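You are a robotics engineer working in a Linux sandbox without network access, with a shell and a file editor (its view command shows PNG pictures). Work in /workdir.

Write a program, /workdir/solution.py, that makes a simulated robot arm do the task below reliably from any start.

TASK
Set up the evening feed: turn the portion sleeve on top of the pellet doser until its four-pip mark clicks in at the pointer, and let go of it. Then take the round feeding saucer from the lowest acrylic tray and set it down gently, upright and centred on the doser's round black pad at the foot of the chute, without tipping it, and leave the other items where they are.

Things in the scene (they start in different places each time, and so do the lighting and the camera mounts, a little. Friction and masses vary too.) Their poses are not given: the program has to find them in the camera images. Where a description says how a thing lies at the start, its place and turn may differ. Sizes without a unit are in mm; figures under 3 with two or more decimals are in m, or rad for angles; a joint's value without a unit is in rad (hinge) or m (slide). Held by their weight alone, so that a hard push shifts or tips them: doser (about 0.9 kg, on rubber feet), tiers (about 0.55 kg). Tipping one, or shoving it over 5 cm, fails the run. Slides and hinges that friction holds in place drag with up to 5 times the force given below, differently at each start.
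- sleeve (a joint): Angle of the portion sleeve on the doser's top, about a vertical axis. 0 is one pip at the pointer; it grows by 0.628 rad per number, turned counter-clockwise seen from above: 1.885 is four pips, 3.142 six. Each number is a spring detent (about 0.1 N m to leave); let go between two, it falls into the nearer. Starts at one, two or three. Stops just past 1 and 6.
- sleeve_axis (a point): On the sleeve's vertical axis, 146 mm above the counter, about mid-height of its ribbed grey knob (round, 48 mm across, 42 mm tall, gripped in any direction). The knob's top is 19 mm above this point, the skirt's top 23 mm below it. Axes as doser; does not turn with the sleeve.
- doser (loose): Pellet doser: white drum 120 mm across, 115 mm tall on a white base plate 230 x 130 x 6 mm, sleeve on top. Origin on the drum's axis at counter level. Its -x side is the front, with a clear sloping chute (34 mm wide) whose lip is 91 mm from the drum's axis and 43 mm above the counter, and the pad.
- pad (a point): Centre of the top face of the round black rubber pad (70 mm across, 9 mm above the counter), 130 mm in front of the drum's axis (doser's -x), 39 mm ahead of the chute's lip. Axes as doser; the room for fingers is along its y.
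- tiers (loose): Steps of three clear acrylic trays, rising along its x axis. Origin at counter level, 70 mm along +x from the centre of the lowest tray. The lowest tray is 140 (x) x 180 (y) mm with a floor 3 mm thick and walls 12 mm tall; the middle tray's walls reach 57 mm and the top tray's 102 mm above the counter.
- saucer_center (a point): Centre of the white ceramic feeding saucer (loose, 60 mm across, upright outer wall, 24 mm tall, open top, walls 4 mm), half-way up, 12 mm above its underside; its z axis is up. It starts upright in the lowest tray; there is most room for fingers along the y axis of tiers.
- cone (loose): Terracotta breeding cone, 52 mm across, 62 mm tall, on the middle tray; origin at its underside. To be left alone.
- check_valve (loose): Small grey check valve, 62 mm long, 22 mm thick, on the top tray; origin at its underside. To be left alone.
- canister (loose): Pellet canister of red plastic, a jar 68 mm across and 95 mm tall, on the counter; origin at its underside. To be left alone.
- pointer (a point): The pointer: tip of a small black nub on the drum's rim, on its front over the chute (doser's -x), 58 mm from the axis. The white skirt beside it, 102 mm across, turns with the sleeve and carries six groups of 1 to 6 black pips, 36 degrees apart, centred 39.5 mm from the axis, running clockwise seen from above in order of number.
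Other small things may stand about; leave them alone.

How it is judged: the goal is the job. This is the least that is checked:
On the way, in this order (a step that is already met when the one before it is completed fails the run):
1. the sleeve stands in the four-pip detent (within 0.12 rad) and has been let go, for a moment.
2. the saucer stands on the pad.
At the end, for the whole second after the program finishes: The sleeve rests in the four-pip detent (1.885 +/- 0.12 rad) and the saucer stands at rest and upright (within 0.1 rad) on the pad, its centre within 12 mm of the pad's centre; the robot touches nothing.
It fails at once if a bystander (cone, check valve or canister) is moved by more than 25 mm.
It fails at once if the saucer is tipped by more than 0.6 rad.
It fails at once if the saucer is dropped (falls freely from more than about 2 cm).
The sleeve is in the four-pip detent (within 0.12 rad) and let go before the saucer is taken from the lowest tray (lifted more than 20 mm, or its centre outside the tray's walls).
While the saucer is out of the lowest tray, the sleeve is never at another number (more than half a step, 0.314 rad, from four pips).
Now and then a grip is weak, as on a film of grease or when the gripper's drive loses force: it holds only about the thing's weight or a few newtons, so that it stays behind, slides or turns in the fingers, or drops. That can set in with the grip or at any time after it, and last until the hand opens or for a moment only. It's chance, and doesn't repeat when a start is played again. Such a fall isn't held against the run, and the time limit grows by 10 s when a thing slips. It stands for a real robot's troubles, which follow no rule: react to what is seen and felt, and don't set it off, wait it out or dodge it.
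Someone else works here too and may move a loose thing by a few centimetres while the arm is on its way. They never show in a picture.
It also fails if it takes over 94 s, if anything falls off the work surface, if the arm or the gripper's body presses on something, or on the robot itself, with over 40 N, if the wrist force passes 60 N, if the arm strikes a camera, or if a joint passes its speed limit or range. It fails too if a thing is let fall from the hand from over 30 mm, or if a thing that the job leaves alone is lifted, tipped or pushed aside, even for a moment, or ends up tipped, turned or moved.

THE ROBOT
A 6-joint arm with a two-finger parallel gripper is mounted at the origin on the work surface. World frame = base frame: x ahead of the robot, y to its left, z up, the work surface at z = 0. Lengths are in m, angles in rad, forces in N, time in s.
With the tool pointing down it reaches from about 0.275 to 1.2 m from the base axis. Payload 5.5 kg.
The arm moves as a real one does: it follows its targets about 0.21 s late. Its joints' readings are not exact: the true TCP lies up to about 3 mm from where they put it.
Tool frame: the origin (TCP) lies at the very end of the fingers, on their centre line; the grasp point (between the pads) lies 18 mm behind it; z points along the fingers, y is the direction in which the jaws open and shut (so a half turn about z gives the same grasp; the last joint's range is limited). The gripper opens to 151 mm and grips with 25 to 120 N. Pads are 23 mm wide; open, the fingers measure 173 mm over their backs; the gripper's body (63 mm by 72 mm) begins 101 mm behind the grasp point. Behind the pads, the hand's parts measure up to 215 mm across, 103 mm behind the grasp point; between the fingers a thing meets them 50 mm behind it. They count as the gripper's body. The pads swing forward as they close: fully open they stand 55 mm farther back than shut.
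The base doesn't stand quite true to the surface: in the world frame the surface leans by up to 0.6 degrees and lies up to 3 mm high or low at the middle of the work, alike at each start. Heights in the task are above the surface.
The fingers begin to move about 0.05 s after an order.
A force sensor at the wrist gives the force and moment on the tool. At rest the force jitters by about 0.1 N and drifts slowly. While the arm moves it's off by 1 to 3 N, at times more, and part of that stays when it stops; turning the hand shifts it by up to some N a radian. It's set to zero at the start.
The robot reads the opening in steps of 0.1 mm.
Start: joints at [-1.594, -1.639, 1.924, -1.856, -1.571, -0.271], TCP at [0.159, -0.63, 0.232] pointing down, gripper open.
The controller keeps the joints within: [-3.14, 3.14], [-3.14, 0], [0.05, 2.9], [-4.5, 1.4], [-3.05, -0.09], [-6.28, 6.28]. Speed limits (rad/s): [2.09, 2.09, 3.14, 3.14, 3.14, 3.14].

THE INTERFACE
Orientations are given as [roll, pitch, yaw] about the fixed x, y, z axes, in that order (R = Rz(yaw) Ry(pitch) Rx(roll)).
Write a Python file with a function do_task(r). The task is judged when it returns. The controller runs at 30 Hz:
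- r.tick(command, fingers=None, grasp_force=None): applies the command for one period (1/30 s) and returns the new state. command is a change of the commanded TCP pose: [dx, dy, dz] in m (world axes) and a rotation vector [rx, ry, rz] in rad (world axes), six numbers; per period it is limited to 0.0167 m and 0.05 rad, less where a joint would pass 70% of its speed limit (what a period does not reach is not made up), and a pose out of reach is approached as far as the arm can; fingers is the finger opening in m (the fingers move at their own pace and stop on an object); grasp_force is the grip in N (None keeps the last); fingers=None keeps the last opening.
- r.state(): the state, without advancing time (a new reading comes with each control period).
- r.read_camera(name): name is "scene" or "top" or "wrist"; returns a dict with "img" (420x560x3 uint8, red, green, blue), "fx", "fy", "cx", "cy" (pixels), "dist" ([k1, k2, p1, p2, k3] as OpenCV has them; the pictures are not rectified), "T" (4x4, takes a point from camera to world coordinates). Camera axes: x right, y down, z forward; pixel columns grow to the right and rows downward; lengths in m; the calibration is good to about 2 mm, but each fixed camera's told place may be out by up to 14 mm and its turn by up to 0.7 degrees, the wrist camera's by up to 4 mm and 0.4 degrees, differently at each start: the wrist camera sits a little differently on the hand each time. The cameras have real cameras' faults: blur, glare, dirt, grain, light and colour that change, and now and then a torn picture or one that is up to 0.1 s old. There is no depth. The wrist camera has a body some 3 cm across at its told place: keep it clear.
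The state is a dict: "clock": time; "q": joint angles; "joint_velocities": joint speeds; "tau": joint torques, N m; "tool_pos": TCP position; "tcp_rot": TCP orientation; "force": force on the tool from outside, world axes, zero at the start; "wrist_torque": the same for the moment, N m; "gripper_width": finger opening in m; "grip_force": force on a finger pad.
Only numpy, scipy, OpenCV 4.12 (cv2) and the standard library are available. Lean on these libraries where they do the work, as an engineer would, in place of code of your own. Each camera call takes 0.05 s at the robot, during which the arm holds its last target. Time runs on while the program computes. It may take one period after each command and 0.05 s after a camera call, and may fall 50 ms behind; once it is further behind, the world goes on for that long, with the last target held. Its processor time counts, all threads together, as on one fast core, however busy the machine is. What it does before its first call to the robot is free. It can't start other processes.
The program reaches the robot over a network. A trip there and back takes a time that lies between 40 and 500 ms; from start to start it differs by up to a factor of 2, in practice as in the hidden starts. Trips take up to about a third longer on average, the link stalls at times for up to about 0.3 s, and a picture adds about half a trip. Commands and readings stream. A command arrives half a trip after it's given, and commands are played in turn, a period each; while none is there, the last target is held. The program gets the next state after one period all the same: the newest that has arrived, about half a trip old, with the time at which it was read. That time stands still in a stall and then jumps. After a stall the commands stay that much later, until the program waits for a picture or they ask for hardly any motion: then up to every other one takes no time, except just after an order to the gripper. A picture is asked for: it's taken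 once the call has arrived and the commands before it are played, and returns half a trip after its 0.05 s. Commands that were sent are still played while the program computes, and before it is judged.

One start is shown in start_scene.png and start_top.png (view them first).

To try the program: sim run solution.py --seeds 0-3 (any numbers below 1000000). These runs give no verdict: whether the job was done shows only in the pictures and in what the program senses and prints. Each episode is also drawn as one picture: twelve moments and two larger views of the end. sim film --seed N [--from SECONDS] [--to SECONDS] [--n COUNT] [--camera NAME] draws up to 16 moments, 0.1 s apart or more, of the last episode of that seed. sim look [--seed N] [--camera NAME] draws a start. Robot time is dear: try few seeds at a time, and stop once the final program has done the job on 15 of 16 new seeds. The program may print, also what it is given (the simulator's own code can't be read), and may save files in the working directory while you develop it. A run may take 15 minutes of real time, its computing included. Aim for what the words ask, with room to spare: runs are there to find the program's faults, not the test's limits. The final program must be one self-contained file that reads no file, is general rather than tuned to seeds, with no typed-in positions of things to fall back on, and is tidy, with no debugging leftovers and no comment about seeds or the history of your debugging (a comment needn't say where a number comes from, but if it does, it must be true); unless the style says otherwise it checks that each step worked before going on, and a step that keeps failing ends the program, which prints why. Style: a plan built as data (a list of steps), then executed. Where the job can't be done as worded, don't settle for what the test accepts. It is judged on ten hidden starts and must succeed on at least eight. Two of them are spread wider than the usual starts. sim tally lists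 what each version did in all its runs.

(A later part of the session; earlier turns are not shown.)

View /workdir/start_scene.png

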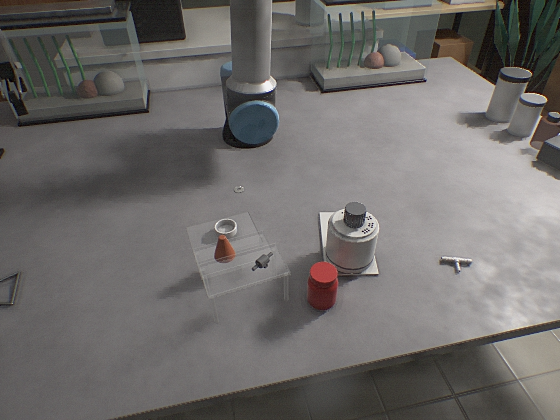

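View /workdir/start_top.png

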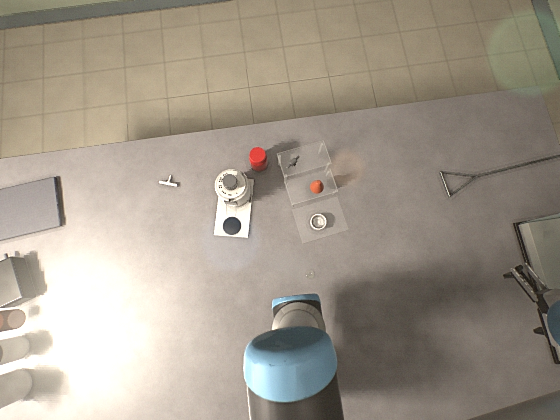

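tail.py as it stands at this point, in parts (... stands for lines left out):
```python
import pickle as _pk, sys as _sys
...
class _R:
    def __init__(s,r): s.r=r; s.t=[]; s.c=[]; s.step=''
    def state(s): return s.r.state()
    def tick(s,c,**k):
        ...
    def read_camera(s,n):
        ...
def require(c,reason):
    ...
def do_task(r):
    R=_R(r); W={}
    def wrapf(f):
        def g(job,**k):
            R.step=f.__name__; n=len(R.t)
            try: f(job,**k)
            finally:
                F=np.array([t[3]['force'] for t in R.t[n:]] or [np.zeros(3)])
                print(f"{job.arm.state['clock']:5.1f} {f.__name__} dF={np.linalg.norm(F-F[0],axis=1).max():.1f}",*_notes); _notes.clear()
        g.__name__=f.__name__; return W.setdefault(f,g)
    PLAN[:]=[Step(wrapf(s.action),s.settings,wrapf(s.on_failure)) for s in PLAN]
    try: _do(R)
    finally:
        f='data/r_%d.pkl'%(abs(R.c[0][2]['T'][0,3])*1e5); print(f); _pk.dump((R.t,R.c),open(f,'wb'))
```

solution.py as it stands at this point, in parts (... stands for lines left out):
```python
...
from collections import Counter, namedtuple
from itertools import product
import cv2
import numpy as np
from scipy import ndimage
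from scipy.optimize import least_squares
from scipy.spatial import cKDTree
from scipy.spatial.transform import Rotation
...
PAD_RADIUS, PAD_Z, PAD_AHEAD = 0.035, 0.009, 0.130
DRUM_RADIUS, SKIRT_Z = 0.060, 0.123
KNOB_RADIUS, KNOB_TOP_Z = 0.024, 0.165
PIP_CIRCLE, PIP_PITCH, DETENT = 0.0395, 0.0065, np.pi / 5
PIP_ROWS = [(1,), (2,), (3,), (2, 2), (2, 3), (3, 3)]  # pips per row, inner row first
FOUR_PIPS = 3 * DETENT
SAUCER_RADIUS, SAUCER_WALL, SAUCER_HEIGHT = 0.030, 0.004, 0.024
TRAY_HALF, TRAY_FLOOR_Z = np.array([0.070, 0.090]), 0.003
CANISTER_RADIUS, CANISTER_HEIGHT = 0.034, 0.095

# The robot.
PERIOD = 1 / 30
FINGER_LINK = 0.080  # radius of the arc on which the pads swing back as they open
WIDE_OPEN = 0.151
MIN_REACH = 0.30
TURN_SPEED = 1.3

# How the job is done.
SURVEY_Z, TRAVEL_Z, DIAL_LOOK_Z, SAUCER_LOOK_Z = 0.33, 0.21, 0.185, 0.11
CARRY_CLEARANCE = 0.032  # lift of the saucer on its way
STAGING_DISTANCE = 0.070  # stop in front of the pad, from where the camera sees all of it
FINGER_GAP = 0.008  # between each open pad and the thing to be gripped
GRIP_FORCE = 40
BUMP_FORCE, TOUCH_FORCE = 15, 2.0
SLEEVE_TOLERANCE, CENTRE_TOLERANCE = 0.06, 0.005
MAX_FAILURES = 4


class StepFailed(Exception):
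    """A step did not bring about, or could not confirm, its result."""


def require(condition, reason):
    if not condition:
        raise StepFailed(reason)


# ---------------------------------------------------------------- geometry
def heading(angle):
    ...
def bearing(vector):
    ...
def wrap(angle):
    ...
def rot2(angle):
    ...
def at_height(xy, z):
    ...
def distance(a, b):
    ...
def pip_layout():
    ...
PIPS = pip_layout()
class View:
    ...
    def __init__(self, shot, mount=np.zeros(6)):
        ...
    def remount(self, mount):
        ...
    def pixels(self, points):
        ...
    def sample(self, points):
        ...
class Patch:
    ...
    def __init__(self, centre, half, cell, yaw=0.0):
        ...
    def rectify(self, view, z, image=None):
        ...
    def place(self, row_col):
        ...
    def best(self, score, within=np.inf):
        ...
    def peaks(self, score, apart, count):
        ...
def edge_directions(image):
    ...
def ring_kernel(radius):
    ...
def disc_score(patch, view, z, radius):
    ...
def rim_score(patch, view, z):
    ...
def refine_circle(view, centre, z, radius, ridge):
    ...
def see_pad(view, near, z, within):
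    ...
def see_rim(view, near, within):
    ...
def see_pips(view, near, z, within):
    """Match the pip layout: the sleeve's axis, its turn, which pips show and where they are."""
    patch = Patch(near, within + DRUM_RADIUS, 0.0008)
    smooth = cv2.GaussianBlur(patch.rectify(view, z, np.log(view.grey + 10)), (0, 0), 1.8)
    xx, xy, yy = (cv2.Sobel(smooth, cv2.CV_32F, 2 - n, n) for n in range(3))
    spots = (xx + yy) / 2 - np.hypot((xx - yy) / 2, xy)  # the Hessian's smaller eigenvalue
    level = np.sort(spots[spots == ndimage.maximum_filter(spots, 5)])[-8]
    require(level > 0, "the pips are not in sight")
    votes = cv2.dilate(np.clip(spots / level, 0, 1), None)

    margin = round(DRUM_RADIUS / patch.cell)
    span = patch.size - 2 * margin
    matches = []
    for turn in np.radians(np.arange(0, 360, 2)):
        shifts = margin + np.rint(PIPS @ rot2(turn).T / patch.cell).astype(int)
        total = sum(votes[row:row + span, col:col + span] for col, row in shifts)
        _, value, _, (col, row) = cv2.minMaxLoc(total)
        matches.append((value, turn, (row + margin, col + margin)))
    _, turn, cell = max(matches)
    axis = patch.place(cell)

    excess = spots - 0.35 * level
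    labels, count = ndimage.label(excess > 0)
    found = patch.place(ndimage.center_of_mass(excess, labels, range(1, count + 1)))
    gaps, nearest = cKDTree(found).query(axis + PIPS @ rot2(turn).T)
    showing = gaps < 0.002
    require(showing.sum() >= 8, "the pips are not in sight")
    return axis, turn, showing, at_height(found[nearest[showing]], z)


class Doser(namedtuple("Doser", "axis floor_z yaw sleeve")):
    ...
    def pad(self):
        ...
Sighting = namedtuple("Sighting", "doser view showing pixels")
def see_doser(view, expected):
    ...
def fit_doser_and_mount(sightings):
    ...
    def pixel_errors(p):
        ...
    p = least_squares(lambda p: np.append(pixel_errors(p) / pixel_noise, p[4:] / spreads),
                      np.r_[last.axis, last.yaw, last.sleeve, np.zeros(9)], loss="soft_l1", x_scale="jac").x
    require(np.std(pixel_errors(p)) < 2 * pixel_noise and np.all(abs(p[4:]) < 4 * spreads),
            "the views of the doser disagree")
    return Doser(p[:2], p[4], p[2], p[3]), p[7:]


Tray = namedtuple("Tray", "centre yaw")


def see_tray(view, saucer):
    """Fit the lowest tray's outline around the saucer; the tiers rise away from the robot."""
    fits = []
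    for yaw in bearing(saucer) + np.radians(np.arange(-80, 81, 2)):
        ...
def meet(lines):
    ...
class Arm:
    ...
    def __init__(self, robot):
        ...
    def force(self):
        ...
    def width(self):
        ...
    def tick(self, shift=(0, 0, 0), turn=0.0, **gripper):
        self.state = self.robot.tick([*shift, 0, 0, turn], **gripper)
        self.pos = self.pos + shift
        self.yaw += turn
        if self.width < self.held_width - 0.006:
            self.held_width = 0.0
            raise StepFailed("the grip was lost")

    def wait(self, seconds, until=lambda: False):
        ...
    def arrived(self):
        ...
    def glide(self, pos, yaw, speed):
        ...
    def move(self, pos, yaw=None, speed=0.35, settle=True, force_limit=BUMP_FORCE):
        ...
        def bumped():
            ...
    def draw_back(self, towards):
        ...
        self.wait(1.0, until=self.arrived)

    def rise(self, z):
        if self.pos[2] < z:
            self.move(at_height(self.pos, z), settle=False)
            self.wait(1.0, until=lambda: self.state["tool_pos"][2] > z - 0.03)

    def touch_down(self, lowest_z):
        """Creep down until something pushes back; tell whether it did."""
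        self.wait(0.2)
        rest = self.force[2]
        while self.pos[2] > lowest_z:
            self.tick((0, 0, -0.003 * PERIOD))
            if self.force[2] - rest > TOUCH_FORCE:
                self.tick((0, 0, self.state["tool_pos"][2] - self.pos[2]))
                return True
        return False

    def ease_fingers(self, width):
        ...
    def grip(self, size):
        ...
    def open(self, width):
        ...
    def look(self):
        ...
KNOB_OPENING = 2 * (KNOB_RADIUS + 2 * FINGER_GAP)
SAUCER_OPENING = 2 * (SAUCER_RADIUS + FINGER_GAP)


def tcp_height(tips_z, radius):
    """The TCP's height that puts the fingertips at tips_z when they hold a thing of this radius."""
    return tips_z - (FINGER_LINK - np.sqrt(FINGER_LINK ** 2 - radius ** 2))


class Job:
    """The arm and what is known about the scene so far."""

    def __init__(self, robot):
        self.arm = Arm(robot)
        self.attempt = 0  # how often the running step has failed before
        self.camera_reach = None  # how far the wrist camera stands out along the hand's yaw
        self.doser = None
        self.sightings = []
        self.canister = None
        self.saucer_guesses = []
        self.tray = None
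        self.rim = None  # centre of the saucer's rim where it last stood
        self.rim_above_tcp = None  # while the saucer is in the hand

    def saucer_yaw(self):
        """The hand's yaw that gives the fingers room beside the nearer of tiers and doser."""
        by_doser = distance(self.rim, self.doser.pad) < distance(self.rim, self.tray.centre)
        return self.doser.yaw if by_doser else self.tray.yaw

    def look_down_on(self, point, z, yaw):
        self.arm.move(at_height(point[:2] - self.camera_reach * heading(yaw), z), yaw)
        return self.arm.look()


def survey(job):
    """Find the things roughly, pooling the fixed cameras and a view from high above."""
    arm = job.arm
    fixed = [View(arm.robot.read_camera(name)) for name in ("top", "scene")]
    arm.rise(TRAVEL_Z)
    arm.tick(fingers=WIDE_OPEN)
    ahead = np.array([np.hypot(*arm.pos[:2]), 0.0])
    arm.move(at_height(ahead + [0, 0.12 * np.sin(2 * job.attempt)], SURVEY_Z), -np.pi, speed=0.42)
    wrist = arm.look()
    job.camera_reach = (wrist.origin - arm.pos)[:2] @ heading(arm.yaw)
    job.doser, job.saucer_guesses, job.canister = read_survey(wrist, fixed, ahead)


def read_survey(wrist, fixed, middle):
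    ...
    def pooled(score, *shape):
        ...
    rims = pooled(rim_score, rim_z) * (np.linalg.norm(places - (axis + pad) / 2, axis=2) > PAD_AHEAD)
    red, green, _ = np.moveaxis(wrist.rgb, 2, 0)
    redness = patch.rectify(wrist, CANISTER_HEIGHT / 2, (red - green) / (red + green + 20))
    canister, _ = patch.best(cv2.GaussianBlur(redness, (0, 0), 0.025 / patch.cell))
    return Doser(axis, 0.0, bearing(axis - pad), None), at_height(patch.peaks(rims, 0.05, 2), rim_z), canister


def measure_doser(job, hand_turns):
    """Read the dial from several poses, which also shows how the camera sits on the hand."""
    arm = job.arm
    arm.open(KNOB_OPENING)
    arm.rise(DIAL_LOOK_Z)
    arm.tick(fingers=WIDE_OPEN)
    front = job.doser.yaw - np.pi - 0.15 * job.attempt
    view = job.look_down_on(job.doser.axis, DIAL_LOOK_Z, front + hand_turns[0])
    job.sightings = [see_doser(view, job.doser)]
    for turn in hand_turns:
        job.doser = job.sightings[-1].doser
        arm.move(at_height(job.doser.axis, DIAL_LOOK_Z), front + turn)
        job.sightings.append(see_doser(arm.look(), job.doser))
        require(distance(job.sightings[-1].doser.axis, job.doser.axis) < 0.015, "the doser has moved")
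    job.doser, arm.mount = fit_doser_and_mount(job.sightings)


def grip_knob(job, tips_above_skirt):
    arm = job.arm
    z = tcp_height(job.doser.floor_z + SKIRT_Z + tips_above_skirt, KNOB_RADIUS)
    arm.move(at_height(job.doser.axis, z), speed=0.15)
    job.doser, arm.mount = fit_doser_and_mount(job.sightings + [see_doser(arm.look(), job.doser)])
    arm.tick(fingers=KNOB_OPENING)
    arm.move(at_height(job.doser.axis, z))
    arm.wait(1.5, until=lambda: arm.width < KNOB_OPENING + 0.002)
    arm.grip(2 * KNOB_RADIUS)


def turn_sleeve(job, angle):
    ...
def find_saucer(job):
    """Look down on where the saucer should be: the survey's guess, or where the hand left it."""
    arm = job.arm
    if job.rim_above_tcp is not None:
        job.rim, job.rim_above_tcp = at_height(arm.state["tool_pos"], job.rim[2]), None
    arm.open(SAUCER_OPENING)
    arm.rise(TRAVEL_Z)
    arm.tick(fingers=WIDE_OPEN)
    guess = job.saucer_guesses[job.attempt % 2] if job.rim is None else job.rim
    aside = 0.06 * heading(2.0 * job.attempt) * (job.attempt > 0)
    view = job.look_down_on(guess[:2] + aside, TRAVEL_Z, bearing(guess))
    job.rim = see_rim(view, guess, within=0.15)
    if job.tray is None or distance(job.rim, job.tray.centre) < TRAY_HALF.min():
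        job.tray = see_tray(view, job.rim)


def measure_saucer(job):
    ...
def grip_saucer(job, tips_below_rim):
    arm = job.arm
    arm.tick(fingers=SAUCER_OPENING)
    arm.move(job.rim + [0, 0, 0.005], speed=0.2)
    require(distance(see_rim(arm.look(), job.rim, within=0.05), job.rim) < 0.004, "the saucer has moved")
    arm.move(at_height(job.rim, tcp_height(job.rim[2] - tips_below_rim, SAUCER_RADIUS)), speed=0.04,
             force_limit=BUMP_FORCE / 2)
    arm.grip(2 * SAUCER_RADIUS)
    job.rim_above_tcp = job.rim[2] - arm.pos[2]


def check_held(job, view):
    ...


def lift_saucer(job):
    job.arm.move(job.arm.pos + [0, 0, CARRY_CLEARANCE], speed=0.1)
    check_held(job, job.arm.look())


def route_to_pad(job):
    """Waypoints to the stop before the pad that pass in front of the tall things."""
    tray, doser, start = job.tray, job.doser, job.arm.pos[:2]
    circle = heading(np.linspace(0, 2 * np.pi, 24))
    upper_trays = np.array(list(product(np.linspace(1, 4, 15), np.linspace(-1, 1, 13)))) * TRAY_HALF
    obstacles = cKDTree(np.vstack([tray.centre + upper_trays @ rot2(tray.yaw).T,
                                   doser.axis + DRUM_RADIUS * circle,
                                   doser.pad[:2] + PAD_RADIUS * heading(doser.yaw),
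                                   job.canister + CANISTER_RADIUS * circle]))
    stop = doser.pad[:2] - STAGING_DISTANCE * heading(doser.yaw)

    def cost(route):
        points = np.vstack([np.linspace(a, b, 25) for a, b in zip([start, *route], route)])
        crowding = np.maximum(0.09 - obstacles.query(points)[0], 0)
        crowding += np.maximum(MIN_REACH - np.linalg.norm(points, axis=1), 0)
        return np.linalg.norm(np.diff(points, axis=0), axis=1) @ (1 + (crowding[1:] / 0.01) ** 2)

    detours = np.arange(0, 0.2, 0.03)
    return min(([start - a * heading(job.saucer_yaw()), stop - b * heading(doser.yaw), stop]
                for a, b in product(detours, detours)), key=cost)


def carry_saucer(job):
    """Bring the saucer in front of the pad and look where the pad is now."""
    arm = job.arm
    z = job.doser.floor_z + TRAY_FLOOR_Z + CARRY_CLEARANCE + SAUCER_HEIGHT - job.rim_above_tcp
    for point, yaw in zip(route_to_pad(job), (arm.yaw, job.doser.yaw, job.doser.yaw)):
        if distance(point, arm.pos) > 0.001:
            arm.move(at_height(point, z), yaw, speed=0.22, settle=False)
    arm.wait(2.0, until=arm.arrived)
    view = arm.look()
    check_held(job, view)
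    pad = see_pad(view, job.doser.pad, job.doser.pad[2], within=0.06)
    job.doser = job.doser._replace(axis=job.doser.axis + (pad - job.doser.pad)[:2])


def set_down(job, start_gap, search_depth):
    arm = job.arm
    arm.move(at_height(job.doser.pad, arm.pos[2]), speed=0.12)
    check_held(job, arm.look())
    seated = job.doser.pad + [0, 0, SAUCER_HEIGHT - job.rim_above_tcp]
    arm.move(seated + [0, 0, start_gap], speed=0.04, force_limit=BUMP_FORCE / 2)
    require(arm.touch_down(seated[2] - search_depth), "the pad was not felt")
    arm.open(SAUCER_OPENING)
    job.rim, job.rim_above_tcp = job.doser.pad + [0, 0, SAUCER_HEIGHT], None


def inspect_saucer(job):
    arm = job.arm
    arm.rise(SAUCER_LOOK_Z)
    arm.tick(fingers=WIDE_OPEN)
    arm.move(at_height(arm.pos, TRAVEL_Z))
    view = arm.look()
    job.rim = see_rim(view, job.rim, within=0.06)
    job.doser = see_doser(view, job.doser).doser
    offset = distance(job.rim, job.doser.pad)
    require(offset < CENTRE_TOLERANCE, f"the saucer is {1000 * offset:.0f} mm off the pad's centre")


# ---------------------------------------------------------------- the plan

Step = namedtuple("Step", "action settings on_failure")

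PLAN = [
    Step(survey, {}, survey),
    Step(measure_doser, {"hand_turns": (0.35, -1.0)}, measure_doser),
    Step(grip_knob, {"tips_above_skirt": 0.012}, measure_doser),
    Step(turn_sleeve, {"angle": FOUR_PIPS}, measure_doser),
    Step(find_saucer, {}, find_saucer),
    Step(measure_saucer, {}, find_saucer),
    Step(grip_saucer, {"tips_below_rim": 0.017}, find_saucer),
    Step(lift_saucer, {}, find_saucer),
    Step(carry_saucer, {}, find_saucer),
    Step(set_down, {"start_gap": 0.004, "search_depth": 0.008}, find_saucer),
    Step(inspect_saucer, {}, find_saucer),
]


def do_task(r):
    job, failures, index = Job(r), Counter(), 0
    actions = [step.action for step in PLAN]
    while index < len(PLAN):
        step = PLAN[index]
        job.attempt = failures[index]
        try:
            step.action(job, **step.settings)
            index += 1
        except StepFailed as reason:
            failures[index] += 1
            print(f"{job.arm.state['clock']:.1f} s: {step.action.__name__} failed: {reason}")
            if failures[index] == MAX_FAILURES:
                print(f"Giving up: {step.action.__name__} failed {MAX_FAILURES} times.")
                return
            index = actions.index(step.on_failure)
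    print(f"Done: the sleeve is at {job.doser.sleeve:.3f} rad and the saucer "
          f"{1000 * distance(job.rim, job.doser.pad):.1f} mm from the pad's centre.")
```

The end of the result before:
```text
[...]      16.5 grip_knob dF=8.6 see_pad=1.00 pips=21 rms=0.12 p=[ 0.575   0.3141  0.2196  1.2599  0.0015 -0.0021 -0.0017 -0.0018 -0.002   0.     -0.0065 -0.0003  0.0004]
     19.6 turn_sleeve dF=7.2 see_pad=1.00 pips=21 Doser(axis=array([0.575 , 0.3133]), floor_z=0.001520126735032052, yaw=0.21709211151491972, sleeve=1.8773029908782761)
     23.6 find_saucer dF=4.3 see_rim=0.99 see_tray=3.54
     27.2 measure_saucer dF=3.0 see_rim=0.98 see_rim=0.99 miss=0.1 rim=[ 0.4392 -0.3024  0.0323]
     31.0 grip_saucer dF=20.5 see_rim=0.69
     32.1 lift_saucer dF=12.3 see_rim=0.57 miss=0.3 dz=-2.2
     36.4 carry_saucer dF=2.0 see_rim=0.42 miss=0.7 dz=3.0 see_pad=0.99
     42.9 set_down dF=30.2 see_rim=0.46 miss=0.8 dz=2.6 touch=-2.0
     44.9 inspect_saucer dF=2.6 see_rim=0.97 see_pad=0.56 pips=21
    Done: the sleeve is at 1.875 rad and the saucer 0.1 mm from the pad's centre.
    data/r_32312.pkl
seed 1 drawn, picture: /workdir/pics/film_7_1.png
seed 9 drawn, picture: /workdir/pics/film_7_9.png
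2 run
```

```bash
cd /workdir; cat > tr.py <<'E'
import pickle,sys,numpy as np
np.set_printoptions(precision=2,suppress=True,linewidth=200)
T,C=pickle.load(open(sys.argv[1],'rb')); a,b,k=float(sys.argv[2]),float(sys.argv[3]),int(sys.argv[4])
z=T[0][3]['tool_pos'][2]
for i,(st,c,g,s) in enumerate(T):
    z+=c[2]
    if a<=s['clock']<=b and i%k==0:
        y=s['tcp_rot'][2]; R=np.array([[np.cos(y),np.sin(y),0],[-np.sin(y),np.cos(y),0],[0,0,1]])
        print(f"{s['clock']:.2f} {st[:9]} zc={z*1e3:.1f} z={s['tool_pos'][2]*1e3:.1f} yaw={y:.2f} w={s['gripper_width']*1e3:.1f} g={s['grip_force']:.0f} F={R@s['force']} Mz={s['wrist_torque'][2]:.3f}")
E
python3 tr.py data/r_30263.pkl 11.3 14.3 3; echo; python3 tr.py data/r_30263.pkl 24.4 26.4 3; echo;  python3 tr.py data/r_32312.pkl 39 43.2 3
python3 -c "
import cv2,numpy as np,pickle
rows=[]
for f in ('30263','32312'):
    T,C=pickle.load(open(f'data/r_{f}.pkl','rb'))
    r=[]
    for k in ('grip_saucer','lift_saucer','carry_saucer','set_down'):
        im=[c[2]['img'] for c in C if c[0]==k][0][100:320,190:390,::-1]
        r.append(cv2.resize(cv2.normalize(im,None,0,255,cv2.NORM_MINMAX),None,fx=2,fy=2,interpolation=2))
    rows.append(np.hstack(r))
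r=[cv2.resize(c[2]['img'][40:260,190:390,::-1],None,fx=2,fy=2,interpolation=2) for c in (C[3],C[5],C[6],C[-1])]
cv2.imwrite('m.png',np.vstack(rows+[np.hstack(r)]))"
```

View /workdir/m.png

```text
11.39 grip_knob zc=132.3 z=132.3 yaw=2.18 w=80.1 g=0 F=[5.36 0.85 0.06] Mz=0.037
11.48 grip_knob zc=132.3 z=132.3 yaw=2.18 w=80.1 g=0 F=[5.37 0.96 0.11] Mz=0.043
11.59 grip_knob zc=132.3 z=132.3 yaw=2.18 w=72.4 g=0 F=[ 5.35  1.02 -0.11] Mz=0.031
11.68 grip_knob zc=132.3 z=132.3 yaw=2.18 w=61.3 g=0 F=[ 5.29  0.9  -0.08] Mz=0.037
11.79 grip_knob zc=132.3 z=132.4 yaw=2.18 w=46.6 g=34 F=[ 6.88  0.66 13.58] Mz=0.075
11.88 grip_knob zc=132.3 z=132.7 yaw=2.18 w=46.5 g=41 F=[6.69 2.32 5.73] Mz=0.076
11.99 grip_knob zc=132.3 z=132.7 yaw=2.18 w=46.5 g=41 F=[6.19 2.05 5.74] Mz=0.075
12.09 turn_slee zc=132.3 z=132.7 yaw=2.18 w=46.5 g=41 F=[6.32 2.1  4.26] Mz=0.086
12.19 turn_slee zc=132.3 z=132.7 yaw=2.18 w=46.5 g=41 F=[6.59 2.23 6.08] Mz=0.065
12.28 turn_slee zc=132.3 z=132.7 yaw=2.19 w=46.5 g=41 F=[6.31 2.01 4.3 ] Mz=0.054
12.38 turn_slee zc=132.3 z=132.7 yaw=2.21 w=46.5 g=41 F=[6.61 2.12 5.9 ] Mz=0.052
12.49 turn_slee zc=132.3 z=132.7 yaw=2.28 w=46.5 g=41 F=[7.12 2.44 5.83] Mz=0.062
12.59 turn_slee zc=132.3 z=132.7 yaw=2.38 w=46.5 g=41 F=[6.96 1.44 6.43] Mz=0.061
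12.69 turn_slee zc=132.3 z=132.7 yaw=2.49 w=46.5 g=41 F=[6.88 1.74 5.64] Mz=-0.078
12.79 turn_slee zc=132.3 z=132.7 yaw=2.61 w=46.5 g=41 F=[6.78 1.91 6.9 ] Mz=-0.045
12.89 turn_slee zc=132.3 z=132.7 yaw=2.73 w=46.5 g=41 F=[7.3  1.13 5.84] Mz=-0.019
12.99 turn_slee zc=132.3 z=132.7 yaw=2.84 w=46.5 g=41 F=[6.13 1.41 6.66] Mz=0.024
13.09 turn_slee zc=132.3 z=132.7 yaw=2.93 w=46.5 g=41 F=[8.07 0.2  6.35] Mz=0.049
13.19 turn_slee zc=132.3 z=132.7 yaw=2.98 w=46.5 g=41 F=[7.26 0.6  5.85] Mz=0.071
13.29 turn_slee zc=132.3 z=132.7 yaw=3.00 w=46.5 g=41 F=[6.49 0.34 6.27] Mz=0.066
13.39 turn_slee zc=132.3 z=132.7 yaw=3.01 w=46.5 g=41 F=[7.85 0.36 6.39] Mz=0.014
13.48 turn_slee zc=132.3 z=132.7 yaw=3.01 w=46.5 g=41 F=[7.46 0.44 7.18] Mz=-0.004
13.59 turn_slee zc=132.3 z=132.7 yaw=3.02 w=46.5 g=41 F=[6.79 0.61 6.83] Mz=-0.016
13.68 turn_slee zc=132.3 z=132.7 yaw=3.02 w=46.5 g=41 F=[7.2  0.42 6.75] Mz=-0.024
13.78 turn_slee zc=132.3 z=132.3 yaw=3.02 w=54.6 g=0 F=[ 4.45 -1.23  0.01] Mz=0.012
13.89 turn_slee zc=132.3 z=132.3 yaw=3.02 w=65.0 g=0 F=[ 4.43 -1.12 -0.03] Mz=0.010
13.99 turn_slee zc=132.3 z=132.3 yaw=3.02 w=74.1 g=0 F=[ 4.38 -1.14  0.06] Mz=0.007
14.09 turn_slee zc=132.3 z=132.3 yaw=3.02 w=79.9 g=0 F=[ 4.54 -1.14  0.03] Mz=0.009
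14.19 turn_slee zc=135.0 z=132.3 yaw=3.02 w=79.9 g=0 F=[ 4.54 -1.16  0.03] Mz=0.000
14.29 turn_slee zc=150.6 z=132.3 yaw=3.02 w=90.3 g=0 F=[ 4.52 -1.31  0.23] Mz=0.003

24.42 grip_sauc zc=7.4 z=12.9 yaw=-0.30 w=76.1 g=0 F=[ 0.43  2.81 -0.17] Mz=0.052
24.52 grip_sauc zc=7.4 z=10.1 yaw=-0.30 w=76.1 g=0 F=[ 0.67  3.09 -0.39] Mz=0.052
24.61 grip_sauc zc=7.4 z=8.7 yaw=-0.30 w=76.1 g=0 F=[ 0.55  2.95 -0.04] Mz=0.054
24.71 grip_sauc zc=7.4 z=7.9 yaw=-0.30 w=76.1 g=0 F=[ 0.38  3.01 -0.06] Mz=0.046
24.82 grip_sauc zc=7.4 z=7.6 yaw=-0.30 w=76.1 g=0 F=[0.36 2.91 0.13] Mz=0.041
24.90 grip_sauc zc=7.4 z=7.5 yaw=-0.30 w=74.0 g=0 F=[ 0.39  2.92 -0.02] Mz=0.043
25.01 grip_sauc zc=7.4 z=7.4 yaw=-0.30 w=65.3 g=0 F=[0.6  2.84 0.02] Mz=0.045
25.12 grip_sauc zc=7.4 z=8.0 yaw=-0.30 w=58.6 g=42 F=[-0.33  3.51  6.93] Mz=0.056
25.21 grip_sauc zc=7.4 z=7.9 yaw=-0.30 w=58.6 g=42 F=[-0.52  3.43  7.93] Mz=0.048
25.32 grip_sauc zc=7.4 z=7.9 yaw=-0.30 w=58.6 g=42 F=[-0.49  3.53  7.93] Mz=0.052
25.42 lift_sauc zc=8.2 z=7.9 yaw=-0.30 w=58.6 g=42 F=[-0.69  3.46  7.91] Mz=0.048
25.52 lift_sauc zc=13.0 z=7.9 yaw=-0.30 w=58.6 g=42 F=[-0.35  3.44  7.42] Mz=0.048
25.62 lift_sauc zc=21.8 z=8.1 yaw=-0.30 w=58.6 g=42 F=[ 0.73  2.94 -0.71] Mz=0.049
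25.72 lift_sauc zc=31.1 z=9.7 yaw=-0.30 w=58.6 g=43 F=[ 0.57  2.74 -1.84] Mz=0.049
25.82 lift_sauc zc=37.6 z=14.6 yaw=-0.30 w=58.6 g=43 F=[-0.04  3.01 -1.53] Mz=0.054
25.91 lift_sauc zc=39.4 z=21.2 yaw=-0.30 w=58.6 g=43 F=[ 0.58  3.1  -1.25] Mz=0.047
26.00 lift_sauc zc=39.4 z=28.1 yaw=-0.30 w=58.6 g=43 F=[ 0.15  2.86 -0.41] Mz=0.049
26.12 lift_sauc zc=39.4 z=34.5 yaw=-0.30 w=58.6 g=43 F=[ 0.41  2.7  -0.71] Mz=0.055
26.22 lift_sauc zc=39.4 z=37.3 yaw=-0.30 w=58.6 g=43 F=[ 0.52  3.04 -0.8 ] Mz=0.051
26.32 lift_sauc zc=39.4 z=38.4 yaw=-0.30 w=58.6 g=43 F=[ 0.65  2.95 -0.89] Mz=0.045

39.05 set_down zc=25.1 z=37.1 yaw=0.22 w=58.9 g=43 F=[-0.84  2.12 -0.7 ] Mz=-0.012
39.15 set_down zc=21.3 z=34.2 yaw=0.22 w=58.9 g=43 F=[-0.44  1.95 -1.19] Mz=-0.021
39.24 set_down zc=18.7 z=31.0 yaw=0.22 w=58.9 g=43 F=[-0.8   2.09 -1.18] Mz=-0.020
39.35 set_down zc=18.0 z=27.0 yaw=0.22 w=58.9 g=43 F=[-0.63  2.22 -1.09] Mz=-0.020
39.44 set_down zc=17.9 z=23.7 yaw=0.22 w=58.9 g=43 F=[-0.88  2.07 -1.47] Mz=-0.018
39.52 set_down zc=17.9 z=21.3 yaw=0.22 w=58.9 g=43 F=[-1.03  2.25 -1.79] Mz=-0.015
39.65 set_down zc=17.9 z=19.1 yaw=0.22 w=58.9 g=43 F=[-0.76  1.82 -1.24] Mz=-0.021
39.75 set_down zc=17.9 z=18.4 yaw=0.22 w=58.9 g=43 F=[-0.84  2.23 -1.42] Mz=-0.012
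39.85 set_down zc=17.9 z=18.1 yaw=0.22 w=58.9 g=43 F=[-0.82  2.13 -1.28] Mz=-0.032
39.94 set_down zc=17.8 z=18.0 yaw=0.22 w=58.9 g=43 F=[-0.95  2.24 -1.29] Mz=-0.020
40.05 set_down zc=17.5 z=17.9 yaw=0.22 w=58.9 g=43 F=[-0.86  2.12 -1.38] Mz=-0.022
40.15 set_down zc=17.2 z=17.9 yaw=0.22 w=58.9 g=43 F=[-0.88  2.12 -1.25] Mz=-0.020
40.25 set_down zc=16.9 z=17.8 yaw=0.22 w=58.9 g=43 F=[-0.86  2.11 -1.21] Mz=-0.015
40.33 set_down zc=16.6 z=17.6 yaw=0.22 w=58.9 g=43 F=[-1.01  2.11 -1.25] Mz=-0.021
40.44 set_down zc=16.3 z=17.4 yaw=0.22 w=58.9 g=43 F=[-1.    2.13 -1.08] Mz=-0.014
40.53 set_down zc=16.0 z=17.1 yaw=0.22 w=58.9 g=43 F=[-0.72  2.18 -1.16] Mz=-0.027
40.64 set_down zc=15.7 z=16.8 yaw=0.22 w=58.9 g=43 F=[-0.73  2.04 -1.1 ] Mz=-0.027
40.73 set_down zc=15.4 z=16.6 yaw=0.22 w=58.9 g=43 F=[-0.83  2.08 -1.19] Mz=-0.017
40.82 set_down zc=15.1 z=16.3 yaw=0.22 w=58.9 g=43 F=[-0.74  2.12 -1.23] Mz=-0.022
40.93 set_down zc=14.8 z=16.0 yaw=0.22 w=58.9 g=43 F=[-0.67  1.97 -1.39] Mz=-0.014
41.05 set_down zc=14.5 z=15.6 yaw=0.22 w=58.9 g=43 F=[-0.9   1.95 -1.22] Mz=-0.022
41.15 set_down zc=14.2 z=15.3 yaw=0.22 w=58.9 g=43 F=[-0.84  2.04 -1.14] Mz=-0.025
41.25 set_down zc=13.9 z=15.0 yaw=0.22 w=58.9 g=43 F=[-0.8   1.94 -1.27] Mz=-0.022
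41.33 set_down zc=13.6 z=14.8 yaw=0.22 w=58.9 g=43 F=[-0.74  2.07 -1.35] Mz=-0.019
41.45 set_down zc=13.3 z=14.4 yaw=0.22 w=58.9 g=43 F=[-0.78  2.19 -1.29] Mz=-0.019
41.54 set_down zc=13.0 z=14.2 yaw=0.22 w=58.9 g=43 F=[-0.81  2.19 -1.3 ] Mz=-0.018
41.64 set_down zc=12.7 z=13.8 yaw=0.22 w=58.9 g=43 F=[-0.79  2.16 -1.27] Mz=-0.021
41.74 set_down zc=12.4 z=13.6 yaw=0.22 w=58.9 g=43 F=[-0.92  2.15 -1.18] Mz=-0.017
41.85 set_down zc=12.1 z=13.2 yaw=0.22 w=58.9 g=43 F=[-0.7   2.08 -1.19] Mz=-0.020
41.94 set_down zc=11.8 z=13.0 yaw=0.22 w=58.9 g=43 F=[-0.94  2.09 -1.15] Mz=-0.028
42.05 set_down zc=11.5 z=12.6 yaw=0.22 w=58.9 g=43 F=[-0.88  2.18 -1.25] Mz=-0.013
42.14 set_down zc=11.2 z=12.3 yaw=0.22 w=58.9 g=43 F=[-0.97  2.17 -1.12] Mz=-0.020
42.22 set_down zc=10.9 z=12.1 yaw=0.22 w=58.9 g=43 F=[-0.88  2.06 -1.16] Mz=-0.023
42.35 set_down zc=11.9 z=11.9 yaw=0.22 w=58.9 g=43 F=[-5.26  1.47  8.24] Mz=-0.022
42.45 set_down zc=11.9 z=11.8 yaw=0.22 w=58.9 g=44 F=[-10.14   1.1   17.28] Mz=-0.034
42.55 set_down zc=11.9 z=11.7 yaw=0.22 w=58.9 g=45 F=[-14.77   0.73  25.62] Mz=-0.058
42.63 set_down zc=11.9 z=11.7 yaw=0.22 w=59.9 g=20 F=[-1.92  2.26 -0.91] Mz=-0.033
42.75 set_down zc=11.9 z=11.7 yaw=0.22 w=65.0 g=0 F=[-0.93  2.08 -0.15] Mz=-0.020
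42.85 set_down zc=11.9 z=11.8 yaw=0.22 w=69.6 g=0 F=[-0.72  2.23 -0.12] Mz=-0.017
42.94 set_down zc=11.9 z=11.9 yaw=0.22 w=74.1 g=0 F=[-0.77  2.15 -0.13] Mz=-0.019
43.04 inspect_s zc=14.7 z=11.9 yaw=0.22 w=75.9 g=0 F=[-0.78  2.11 -0.17] Mz=-0.019
43.13 inspect_s zc=31.0 z=11.9 yaw=0.22 w=75.9 g=0 F=[-0.83  2.07 -0.27] Mz=-0.021
```

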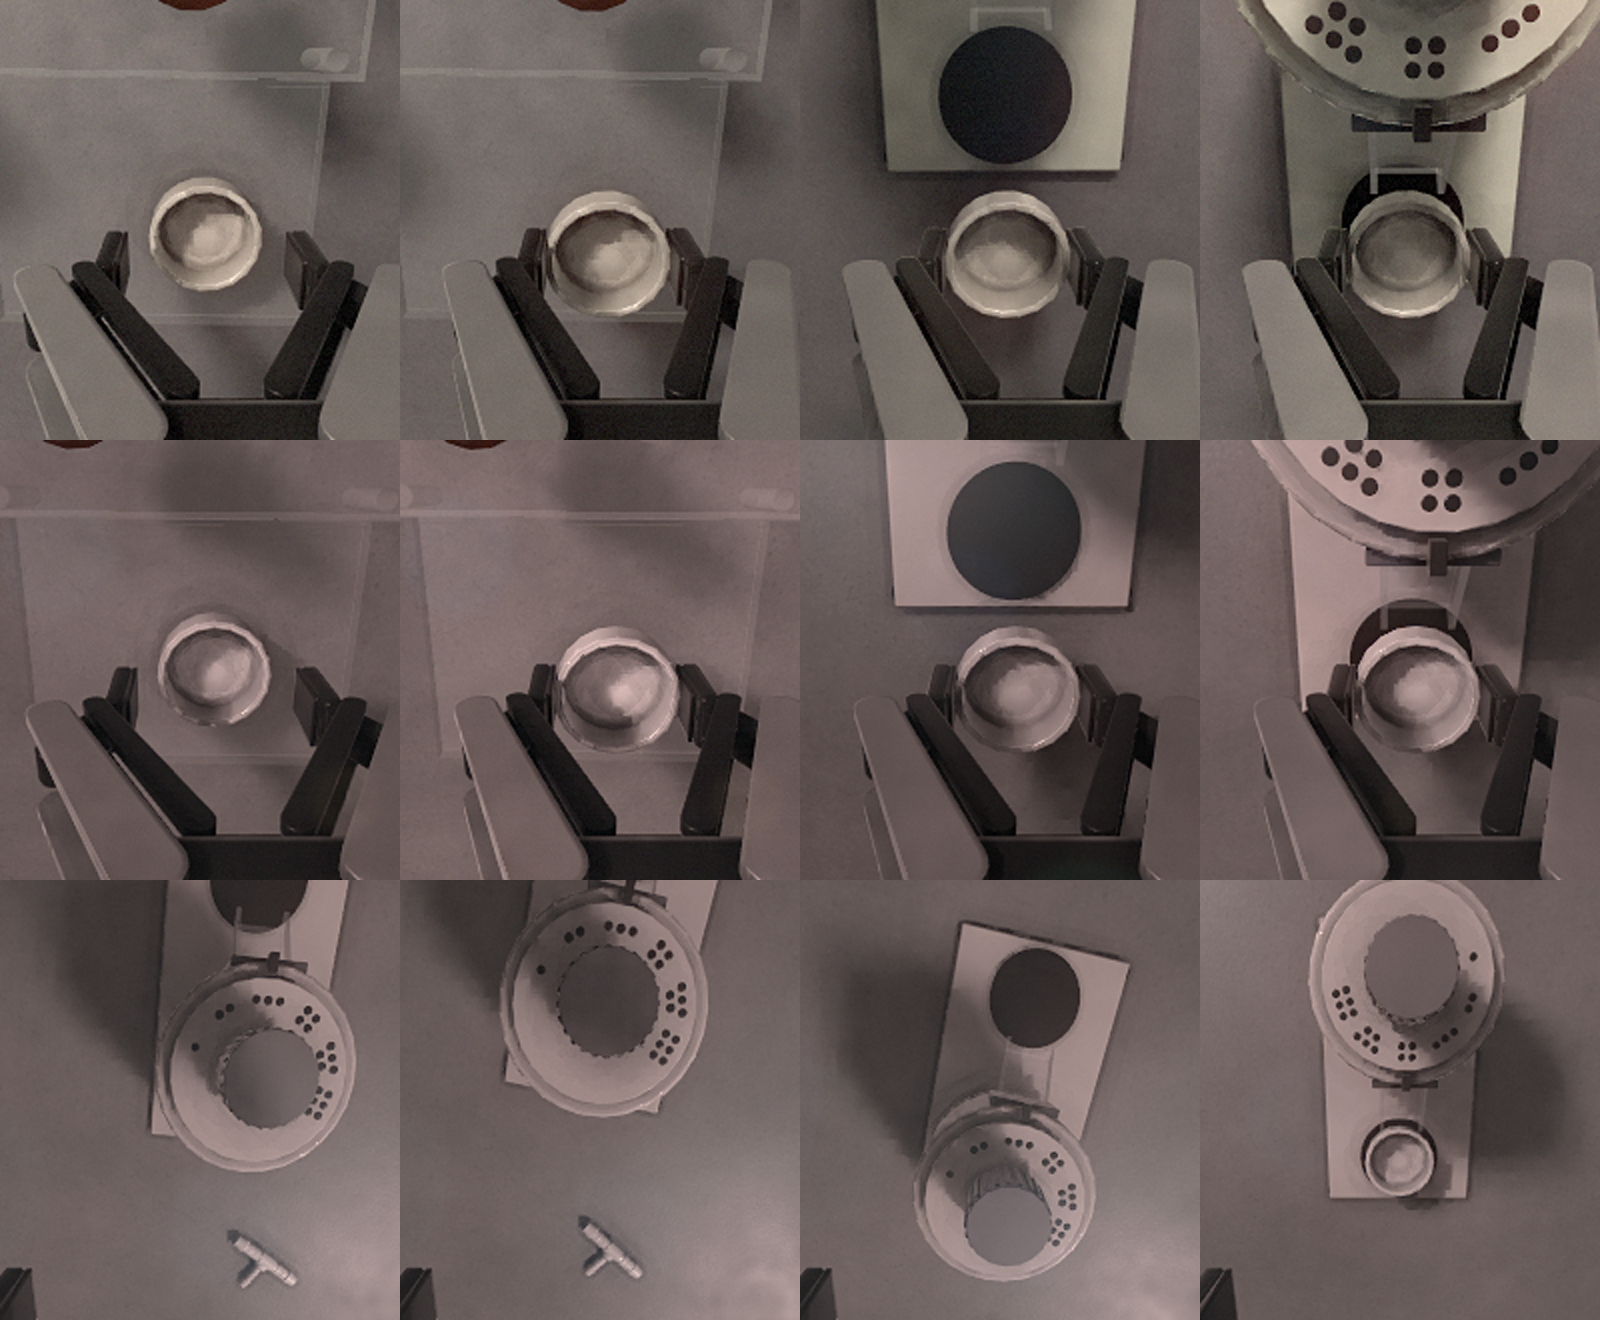

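```bash
cd /workdir; cat > ed.py <<'E'
s=open('solution.py').read()
def rep(a,b):
    global s
    assert s.count(a)==1,a
    s=s.replace(a,b)
def between(a,b,new):
    global s
    i=s.index(a); j=s.index(b,i); s=s[:i]+new+s[j:]
def save(): open('solution.py','w').write(s)
E
cat > e1.py <<'E'
from ed import *
rep("GRIP_FORCE = 40\n","KNOB_GRIP_FORCE, SAUCER_GRIP_FORCE = 40, 25\n")
rep("TURN_SPEED = 1.3\n","TURN_SPEED, CREEP_SPEED = 1.3, 0.0012\n")
rep('''def require(''','''class GripLost(StepFailed):
    """The fingers closed further: what they held is gone."""


def require(''')
rep('''    return axis, turn, showing, at_height(found[nearest[showing]], z)
''','''    pips = found[nearest[showing]]
    fit, _ = cv2.estimateAffinePartial2D(PIPS[showing], pips, ransacReprojThreshold=0.001)
    return fit[:, 2], bearing(fit[:, 0]), showing, at_height(pips, z)
''')
rep('raise StepFailed("the grip was lost")','raise GripLost("the grip was lost")')
between("    def touch_down","    def look(",'''    def touch_down(self, expected_z, search_depth):
        """Sink ever more slowly until something pushes back; tell whether it did."""
        self.wait(0.2)
        rest = self.force[2]
        while self.pos[2] > expected_z - search_depth:
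            speed = max(1.5 * (self.pos[2] - expected_z - 0.001), CREEP_SPEED)
            self.tick((0, 0, -speed * PERIOD))
            if self.force[2] - rest > TOUCH_FORCE:
                self.stop_pressing()
                return True
        return False

    def stop_pressing(self):
        self.tick((0, 0, self.state["tool_pos"][2] - self.pos[2]))

    def grip(self, size, force):
        """Close on a thing of this size, slowly where the pads should meet it."""
        for opening in np.r_[np.linspace(self.width, size + 0.002, 8), np.linspace(size + 0.002, size - 0.003, 9)]:
            self.tick(fingers=opening, grasp_force=force)
        self.tick(fingers=size - 0.015)
        firm = self.wait(1.5, until=lambda: self.state["grip_force"] > force / 2)
        self.wait(0.25)
        self.stop_pressing()
        require(abs(self.width - size) < 0.005, f"the fingers closed to {1000 * self.width:.0f} mm")
        require(firm, "the grip is weak")
        self.held_width = self.width

    def open(self, width):
        """Open the fingers to at least this width."""
        self.held_width = 0.0
        if self.width < width - 0.002:
            self.tick(fingers=width)
            require(self.wait(2.0, until=lambda: self.width > width - 0.002), "the fingers did not open")

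''')
rep('''        self.rim_above_tcp = None  # while the saucer is in the hand
''','''        self.hold = None  # while the saucer is in the hand
''')
rep('''class Job:''','''Hold = namedtuple("Hold", "rim_above_tcp edges")  # how the saucer sat, and looked, when gripped


class Job:''')
between("    def look_down_on","def survey",'''    def look_down_on(self, point, z, yaw):
        """Take a picture with the camera over a point, or as nearly so as the arm can reach."""
        xy = point[:2] - self.camera_reach * heading(yaw)
        self.arm.move(at_height(xy * max(1, MIN_REACH / np.linalg.norm(xy)), z), yaw)
        return self.arm.look()


''')
rep('''    view = job.look_down_on(job.doser.axis, DIAL_LOOK_Z, front + hand_turns[0])
    job.sightings = [see_doser(view, job.doser)]
''','''    beside = job.doser.axis - np.copysign(baseline, job.doser.axis[1]) * heading(job.doser.yaw + np.pi / 2)
    arm.move(at_height(beside, DIAL_LOOK_Z), front + hand_turns[0])
    job.sightings = [see_doser(arm.look(), job.doser)]
''')
rep("def measure_doser(job, hand_turns)","def measure_doser(job, baseline, hand_turns)")
rep("arm.grip(2 * KNOB_RADIUS)","arm.grip(2 * KNOB_RADIUS, KNOB_GRIP_FORCE)")
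rep('''    if job.rim_above_tcp is not None:
        job.rim, job.rim_above_tcp = at''','''    if job.hold is not None:
        job.rim, job.hold = at''')
between("    arm.grip(2 * SAUCER_RADIUS)","def route_to_pad",'''    arm.grip(2 * SAUCER_RADIUS, SAUCER_GRIP_FORCE)
    job.hold = Hold(job.rim[2] - arm.pos[2], saucer_edges(arm.look(), job.rim))


def lift_saucer(job):
    arm = job.arm
    standing_z = job.rim[2] - job.hold.rim_above_tcp
    under_chute = PAD_AHEAD - distance(arm.pos, job.doser.axis)
    if under_chute > CENTRE_TOLERANCE:
        arm.move(arm.pos + [0, 0, 0.004], force_limit=2 * BUMP_FORCE)
        arm.move(arm.pos - at_height(under_chute * heading(job.doser.yaw), 0), speed=0.05)
    arm.move(at_height(arm.pos, standing_z + CARRY_CLEARANCE), speed=0.1, force_limit=2 * BUMP_FORCE)


''')
rep('''Tray = namedtuple(''','''def saucer_edges(view, rim):
    """The edges seen in and on a rim at this place, as a unit vector to compare with others."""
    patch = Patch(rim, SAUCER_RADIUS + 0.004, 0.0008)
    inside = np.hypot(*(np.indices((patch.size, patch.size)) - patch.middle)) * patch.cell < SAUCER_RADIUS + 0.002
    edges = edge_directions(patch.rectify(view, rim[2]))[:, inside].ravel()
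    return edges / (np.linalg.norm(edges) + 1e-9)


def see_slide(view, rim, edges):
    """How far below this place the saucer's rim has slid, given its edges before it slid."""
    return max(np.arange(0, 0.016, 0.0005), key=lambda slide: saucer_edges(view, rim - [0, 0, slide]) @ edges)


Tray = namedtuple(''')
rep("SAUCER_HEIGHT - job.rim_above_tcp\n","SAUCER_HEIGHT - job.hold.rim_above_tcp\n")
rep('''    view = arm.look()
    check_held(job, view)
    pad = see_pad(view,''','''    pad = see_pad(arm.look(),''')
between("def set_down","def do_task",'''def set_down(job, start_gap, search_depth):
    arm = job.arm
    arm.move(at_height(job.doser.pad, arm.pos[2]), speed=0.12)
    slide = see_slide(arm.look(), arm.pos + [0, 0, job.hold.rim_above_tcp], job.hold.edges)
    seated = job.doser.pad + [0, 0, SAUCER_HEIGHT - job.hold.rim_above_tcp + slide]
    arm.move(seated + [0, 0, start_gap], speed=0.04, force_limit=BUMP_FORCE / 2)
    require(arm.touch_down(seated[2], search_depth + slide), "the pad was not felt")
    arm.open(SAUCER_OPENING)
    job.rim, job.hold = job.doser.pad + [0, 0, SAUCER_HEIGHT], None


def inspect_saucer(job):
    """The saucer hides the pad, so compare it with the pad's place as the dial gives it."""
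    arm, doser = job.arm, job.doser
    arm.move(at_height(arm.pos, TRAVEL_Z))
    view = arm.look()
    job.rim = see_rim(view, job.rim, within=0.06)
    axis, turn, _, _ = see_pips(view, doser.axis, doser.floor_z + SKIRT_Z, within=0.07)
    job.doser = doser._replace(axis=axis, yaw=wrap(turn - np.pi - doser.sleeve))
    offset = distance(job.rim, job.doser.pad)
    require(offset < CENTRE_TOLERANCE, f"the saucer is {1000 * offset:.0f} mm off the pad's centre")


# ---------------------------------------------------------------- the plan

Step = namedtuple("Step", "action settings on_failure on_lost_grip", defaults=[None])

PLAN = [
    Step(survey, {}, survey),
    Step(measure_doser, {"baseline": 0.06, "hand_turns": (0.35, -1.0)}, measure_doser),
    Step(grip_knob, {"tips_above_skirt": 0.012}, measure_doser),
    Step(turn_sleeve, {"angle": FOUR_PIPS}, measure_doser, measure_doser),
    Step(find_saucer, {}, find_saucer),
    Step(measure_saucer, {}, find_saucer),
    Step(grip_saucer, {"tips_below_rim": 0.017}, find_saucer),
    Step(lift_saucer, {}, lift_saucer, find_saucer),
    Step(carry_saucer, {}, lift_saucer, find_saucer),
    Step(set_down, {"start_gap": 0.009, "search_depth": 0.005}, lift_saucer, find_saucer),
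    Step(inspect_saucer, {}, find_saucer),
]


''')
rep("actions.index(step.on_failure)","actions.index(step.on_lost_grip if isinstance(reason, GripLost) else step.on_failure)")
rep("0.06, 0.005\n","0.06, 0.006\n")
save()
t=open('tail.py').read()
t=t.replace("wrapf(s.on_failure))","wrapf(s.on_failure),s.on_lost_grip and wrapf(s.on_lost_grip))").replace('''f"touch=''','''f"slide={l['slide']*1e3:.1f} touch=''')
open('tail.py','w').write(t)
E
python3 e1.py; python3 - <<'E'
from solution import *
import pickle
for f,h in (('30263',.0228),('32312',.0228)):
    T,C=pickle.load(open(f'data/r_{f}.pkl','rb'))
    g=lambda k:[(View(c[2]),c[3]['tool_pos']+[0,0,h]) for c in C if c[0]==k][0]
    e=saucer_edges(*g('lift_saucer'))
    for k in ('carry_saucer','set_down','grip_saucer'):
        v,p=g(k); print(k,np.round([saucer_edges(v,p-[0,0,d])@e for d in np.arange(-.004,.033,.002)],2))
E
cat solution.py tail.py > dev.py; sim run dev.py --seeds 1,2,11,24
```

```text
carry_saucer [ 0.51  0.43  0.31  0.22  0.16  0.14  0.14  0.11  0.07  0.02 -0.05 -0.11
 -0.14 -0.12 -0.06  0.02  0.07  0.07  0.06]
set_down [ 0.46  0.37  0.28  0.2   0.17  0.18  0.18  0.15  0.1   0.03 -0.06 -0.15
 -0.17 -0.15 -0.08  0.    0.05  0.06  0.05]
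grip_saucer [ 0.04 -0.01 -0.06 -0.09 -0.08 -0.04 -0.    0.05  0.1   0.16  0.24  0.35
  0.49  0.64  0.74  0.76  0.64  0.49  0.34]
carry_saucer [ 0.55  0.71  0.78  0.73  0.59  0.44  0.32  0.22  0.15  0.1   0.07  0.03
 -0.01 -0.05 -0.06 -0.07 -0.07 -0.07 -0.06]
set_down [ 0.57  0.73  0.79  0.73  0.58  0.44  0.33  0.24  0.17  0.14  0.11  0.07
  0.03 -0.01 -0.03 -0.05 -0.06 -0.06 -0.06]
grip_saucer [ 0.02 -0.   -0.01 -0.02 -0.01  0.    0.03  0.07  0.11  0.18  0.28  0.4
  0.53  0.63  0.7   0.7   0.63  0.51  0.39]
seed 1: ran (39.88 s, 0.93 s of it while the program computed)
  peaks (forces smoothed over 0.04 s; joint_speed as a share of its limit): {'wrist_N': 6.97, 'joint_speed': 0.56}
  printed:
      3.2 survey dF=4.7 read_survey=3.11
      8.9 measure_doser dF=3.7 see_pad=1.00 pips=15 see_pad=0.99 pips=20 see_pad=0.99 pips=21 rms=0.12 p=[ 0.5966  0.2865  0.3611  1.0488  0.001  -0.0016  0.0007  0.0025 -0.0024 -0.0002  0.0008  0.0011  0.0004]
     12.2 grip_knob dF=6.8 see_pad=0.98 pips=21 rms=0.11 p=[ 0.5966  0.2865  0.3603  1.0498  0.0011 -0.0019 -0.0004  0.0024 -0.0027 -0.0002 -0.      0.0015  0.0005]
     15.1 turn_sleeve dF=7.5 see_pad=0.99 pips=21 Doser(axis=array([0.5965, 0.2865]), floor_z=0.0010930876044396795, yaw=0.36151307692847434, sleeve=1.8803913078529355)
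     19.0 find_saucer dF=6.2 see_rim=0.99 see_tray=3.58
     21.8 measure_saucer dF=2.5 see_rim=0.98 see_rim=0.99 miss=0.0 rim=[ 0.6112 -0.1878  0.0303]
     25.7 grip_saucer dF=9.4 see_rim=0.89
     26.9 lift_saucer dF=3.7
     29.9 carry_saucer dF=3.2 see_pad=0.99
     36.8 set_down dF=8.6 slide=0.0 touch=-0.4
     38.2 inspect_saucer dF=2.3 see_rim=0.85
    Done: the sleeve is at 1.880 rad and the saucer 0.4 mm from the pad's centre.
    data/r_30263.pkl
seed 2: ran (45.81 s, 0.97 s of it while the program computed)
  peaks (forces smoothed over 0.04 s; joint_speed as a share of its limit): {'wrist_N': 11.32, 'joint_speed': 0.56}; upsets: ['doser was moved 19 mm at 5.6 s']
  printed:
      3.5 survey dF=3.1 read_survey=3.16
      9.6 measure_doser dF=3.7 see_pad=1.00 pips=21 see_pad=1.00 pips=19 see_pad=1.00 pips=21 rms=0.09 p=[ 0.6222 -0.1648 -0.3256  1.2564  0.0022 -0.0016 -0.0009 -0.0006 -0.0039  0.      0.0004 -0.0017 -0.0044]
     13.3 grip_knob dF=7.3 see_pad=1.00 pips=21 rms=0.10 p=[ 0.6221 -0.1648 -0.3265  1.2574  0.0024 -0.005  -0.0027 -0.0002 -0.0049  0.     -0.0027 -0.0028 -0.0048]
     16.3 turn_sleeve dF=7.1 see_pad=1.00 pips=21 Doser(axis=array([ 0.6221, -0.1649]), floor_z=0.0023532946040312353, yaw=-0.32196771787300527, sleeve=1.880038678455235)
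     21.4 find_saucer dF=2.7 see_rim=0.99 see_tray=3.74
     24.6 measure_saucer dF=2.5 see_rim=0.97 see_rim=0.98 miss=0.1 rim=[0.4316 0.1584 0.0251]
     29.2 grip_saucer dF=9.9 see_rim=0.74
     30.9 lift_saucer dF=3.8
     33.9 carry_saucer dF=1.8 see_pad=1.00
     42.4 set_down dF=13.2 slide=0.0 touch=-1.7
     44.0 inspect_saucer dF=2.4 see_rim=0.94
    Done: the sleeve is at 1.880 rad and the saucer 1.2 mm from the pad's centre.
    data/r_32095.pkl
seed 11: ran (48.57 s, 0.95 s of it while the program computed)
  peaks (forces smoothed over 0.04 s; joint_speed as a share of its limit): {'wrist_N': 11.69, 'joint_speed': 0.55}
  printed:
      3.4 survey dF=3.7 read_survey=2.80
      9.7 measure_doser dF=2.7 see_pad=1.00 pips=21 see_pad=1.00 pips=18 see_pad=1.00 pips=21 rms=0.10 p=[ 0.6477 -0.2938 -0.3743  0.8553  0.0025 -0.0008 -0.003  -0.001  -0.0042  0.0001  0.0011 -0.0035 -0.0032]
     13.3 grip_knob dF=6.7 see_pad=1.00 pips=21 rms=0.10 p=[ 0.6477 -0.2938 -0.3743  0.8555  0.0024 -0.0033 -0.0038 -0.0004 -0.005   0.0001 -0.0013 -0.0052 -0.0038]
     16.8 turn_sleeve dF=9.0 see_pad=1.00 pips=21 Doser(axis=array([ 0.6476, -0.2937]), floor_z=0.0024179284419887574, yaw=-0.37155405736147973, sleeve=1.8812804030046308)
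     21.9 find_saucer dF=3.7 see_rim=0.95 see_tray=3.21
     25.5 measure_saucer dF=3.0 see_rim=0.90 see_rim=0.98 miss=0.1 rim=[0.3876 0.251  0.0229]
     29.9 grip_saucer dF=10.8 see_rim=0.65
     31.4 lift_saucer dF=3.7
     35.9 carry_saucer dF=1.9 see_pad=1.00
     45.1 set_down dF=12.8 slide=0.0 touch=-2.5
     46.7 inspect_saucer dF=2.3 see_rim=0.93
    Done: the sleeve is at 1.881 rad and the saucer 1.4 mm from the pad's centre.
    data/r_31030.pkl
seed 24: ran (44.29 s, 0.91 s of it while the program computed)
  peaks (forces smoothed over 0.04 s; joint_speed as a share of its limit): {'wrist_N': 10.19, 'joint_speed': 0.56}; upsets: ['doser was moved 35 mm at 5.4 s']
  printed:
      3.5 survey dF=4.9 read_survey=3.10
      9.8 measure_doser dF=2.9 see_pad=1.00 pips=13 see_pad=1.00 pips=19 see_pad=1.00 pips=21 rms=0.14 p=[ 0.5094  0.3077  0.0098  1.0344 -0.0004  0.0006  0.0012  0.0022  0.0015  0.0003 -0.0031  0.0043  0.0003]
     13.5 grip_knob dF=6.7 see_pad=1.00 pips=21 rms=0.13 p=[ 0.5094  0.3077  0.0083  1.0356 -0.0003 -0.0008 -0.0004  0.0019  0.0012  0.0003 -0.0042  0.0053  0.0005]
     16.6 turn_sleeve dF=7.6 see_pad=1.00 pips=21 Doser(axis=array([0.5093, 0.3076]), floor_z=-0.0002955166085010984, yaw=0.008291566466186378, sleeve=1.8840241630865417)
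     20.9 find_saucer dF=4.2 see_rim=0.98 see_tray=3.85
     24.3 measure_saucer dF=2.5 see_rim=0.99 see_rim=0.98 miss=0.1 rim=[ 0.4835 -0.1509  0.0287]
     28.6 grip_saucer dF=10.5 see_rim=0.76
     30.1 lift_saucer dF=3.8
     33.2 carry_saucer dF=1.8 see_pad=1.00
     41.0 set_down dF=11.7 slide=0.0 touch=-0.8
     42.5 inspect_saucer dF=2.9 see_rim=0.89
    Done: the sleeve is at 1.884 rad and the saucer 0.2 mm from the pad's centre.
    data/r_32590.pkl
seed 1 drawn, picture: /workdir/pics/film_11_1.png
seed 2 drawn, picture: /workdir/pics/film_11_2.png
seed 11 drawn, picture: /workdir/pics/film_11_11.png
seed 24 drawn, picture: /workdir/pics/film_11_24.png
4 run
```

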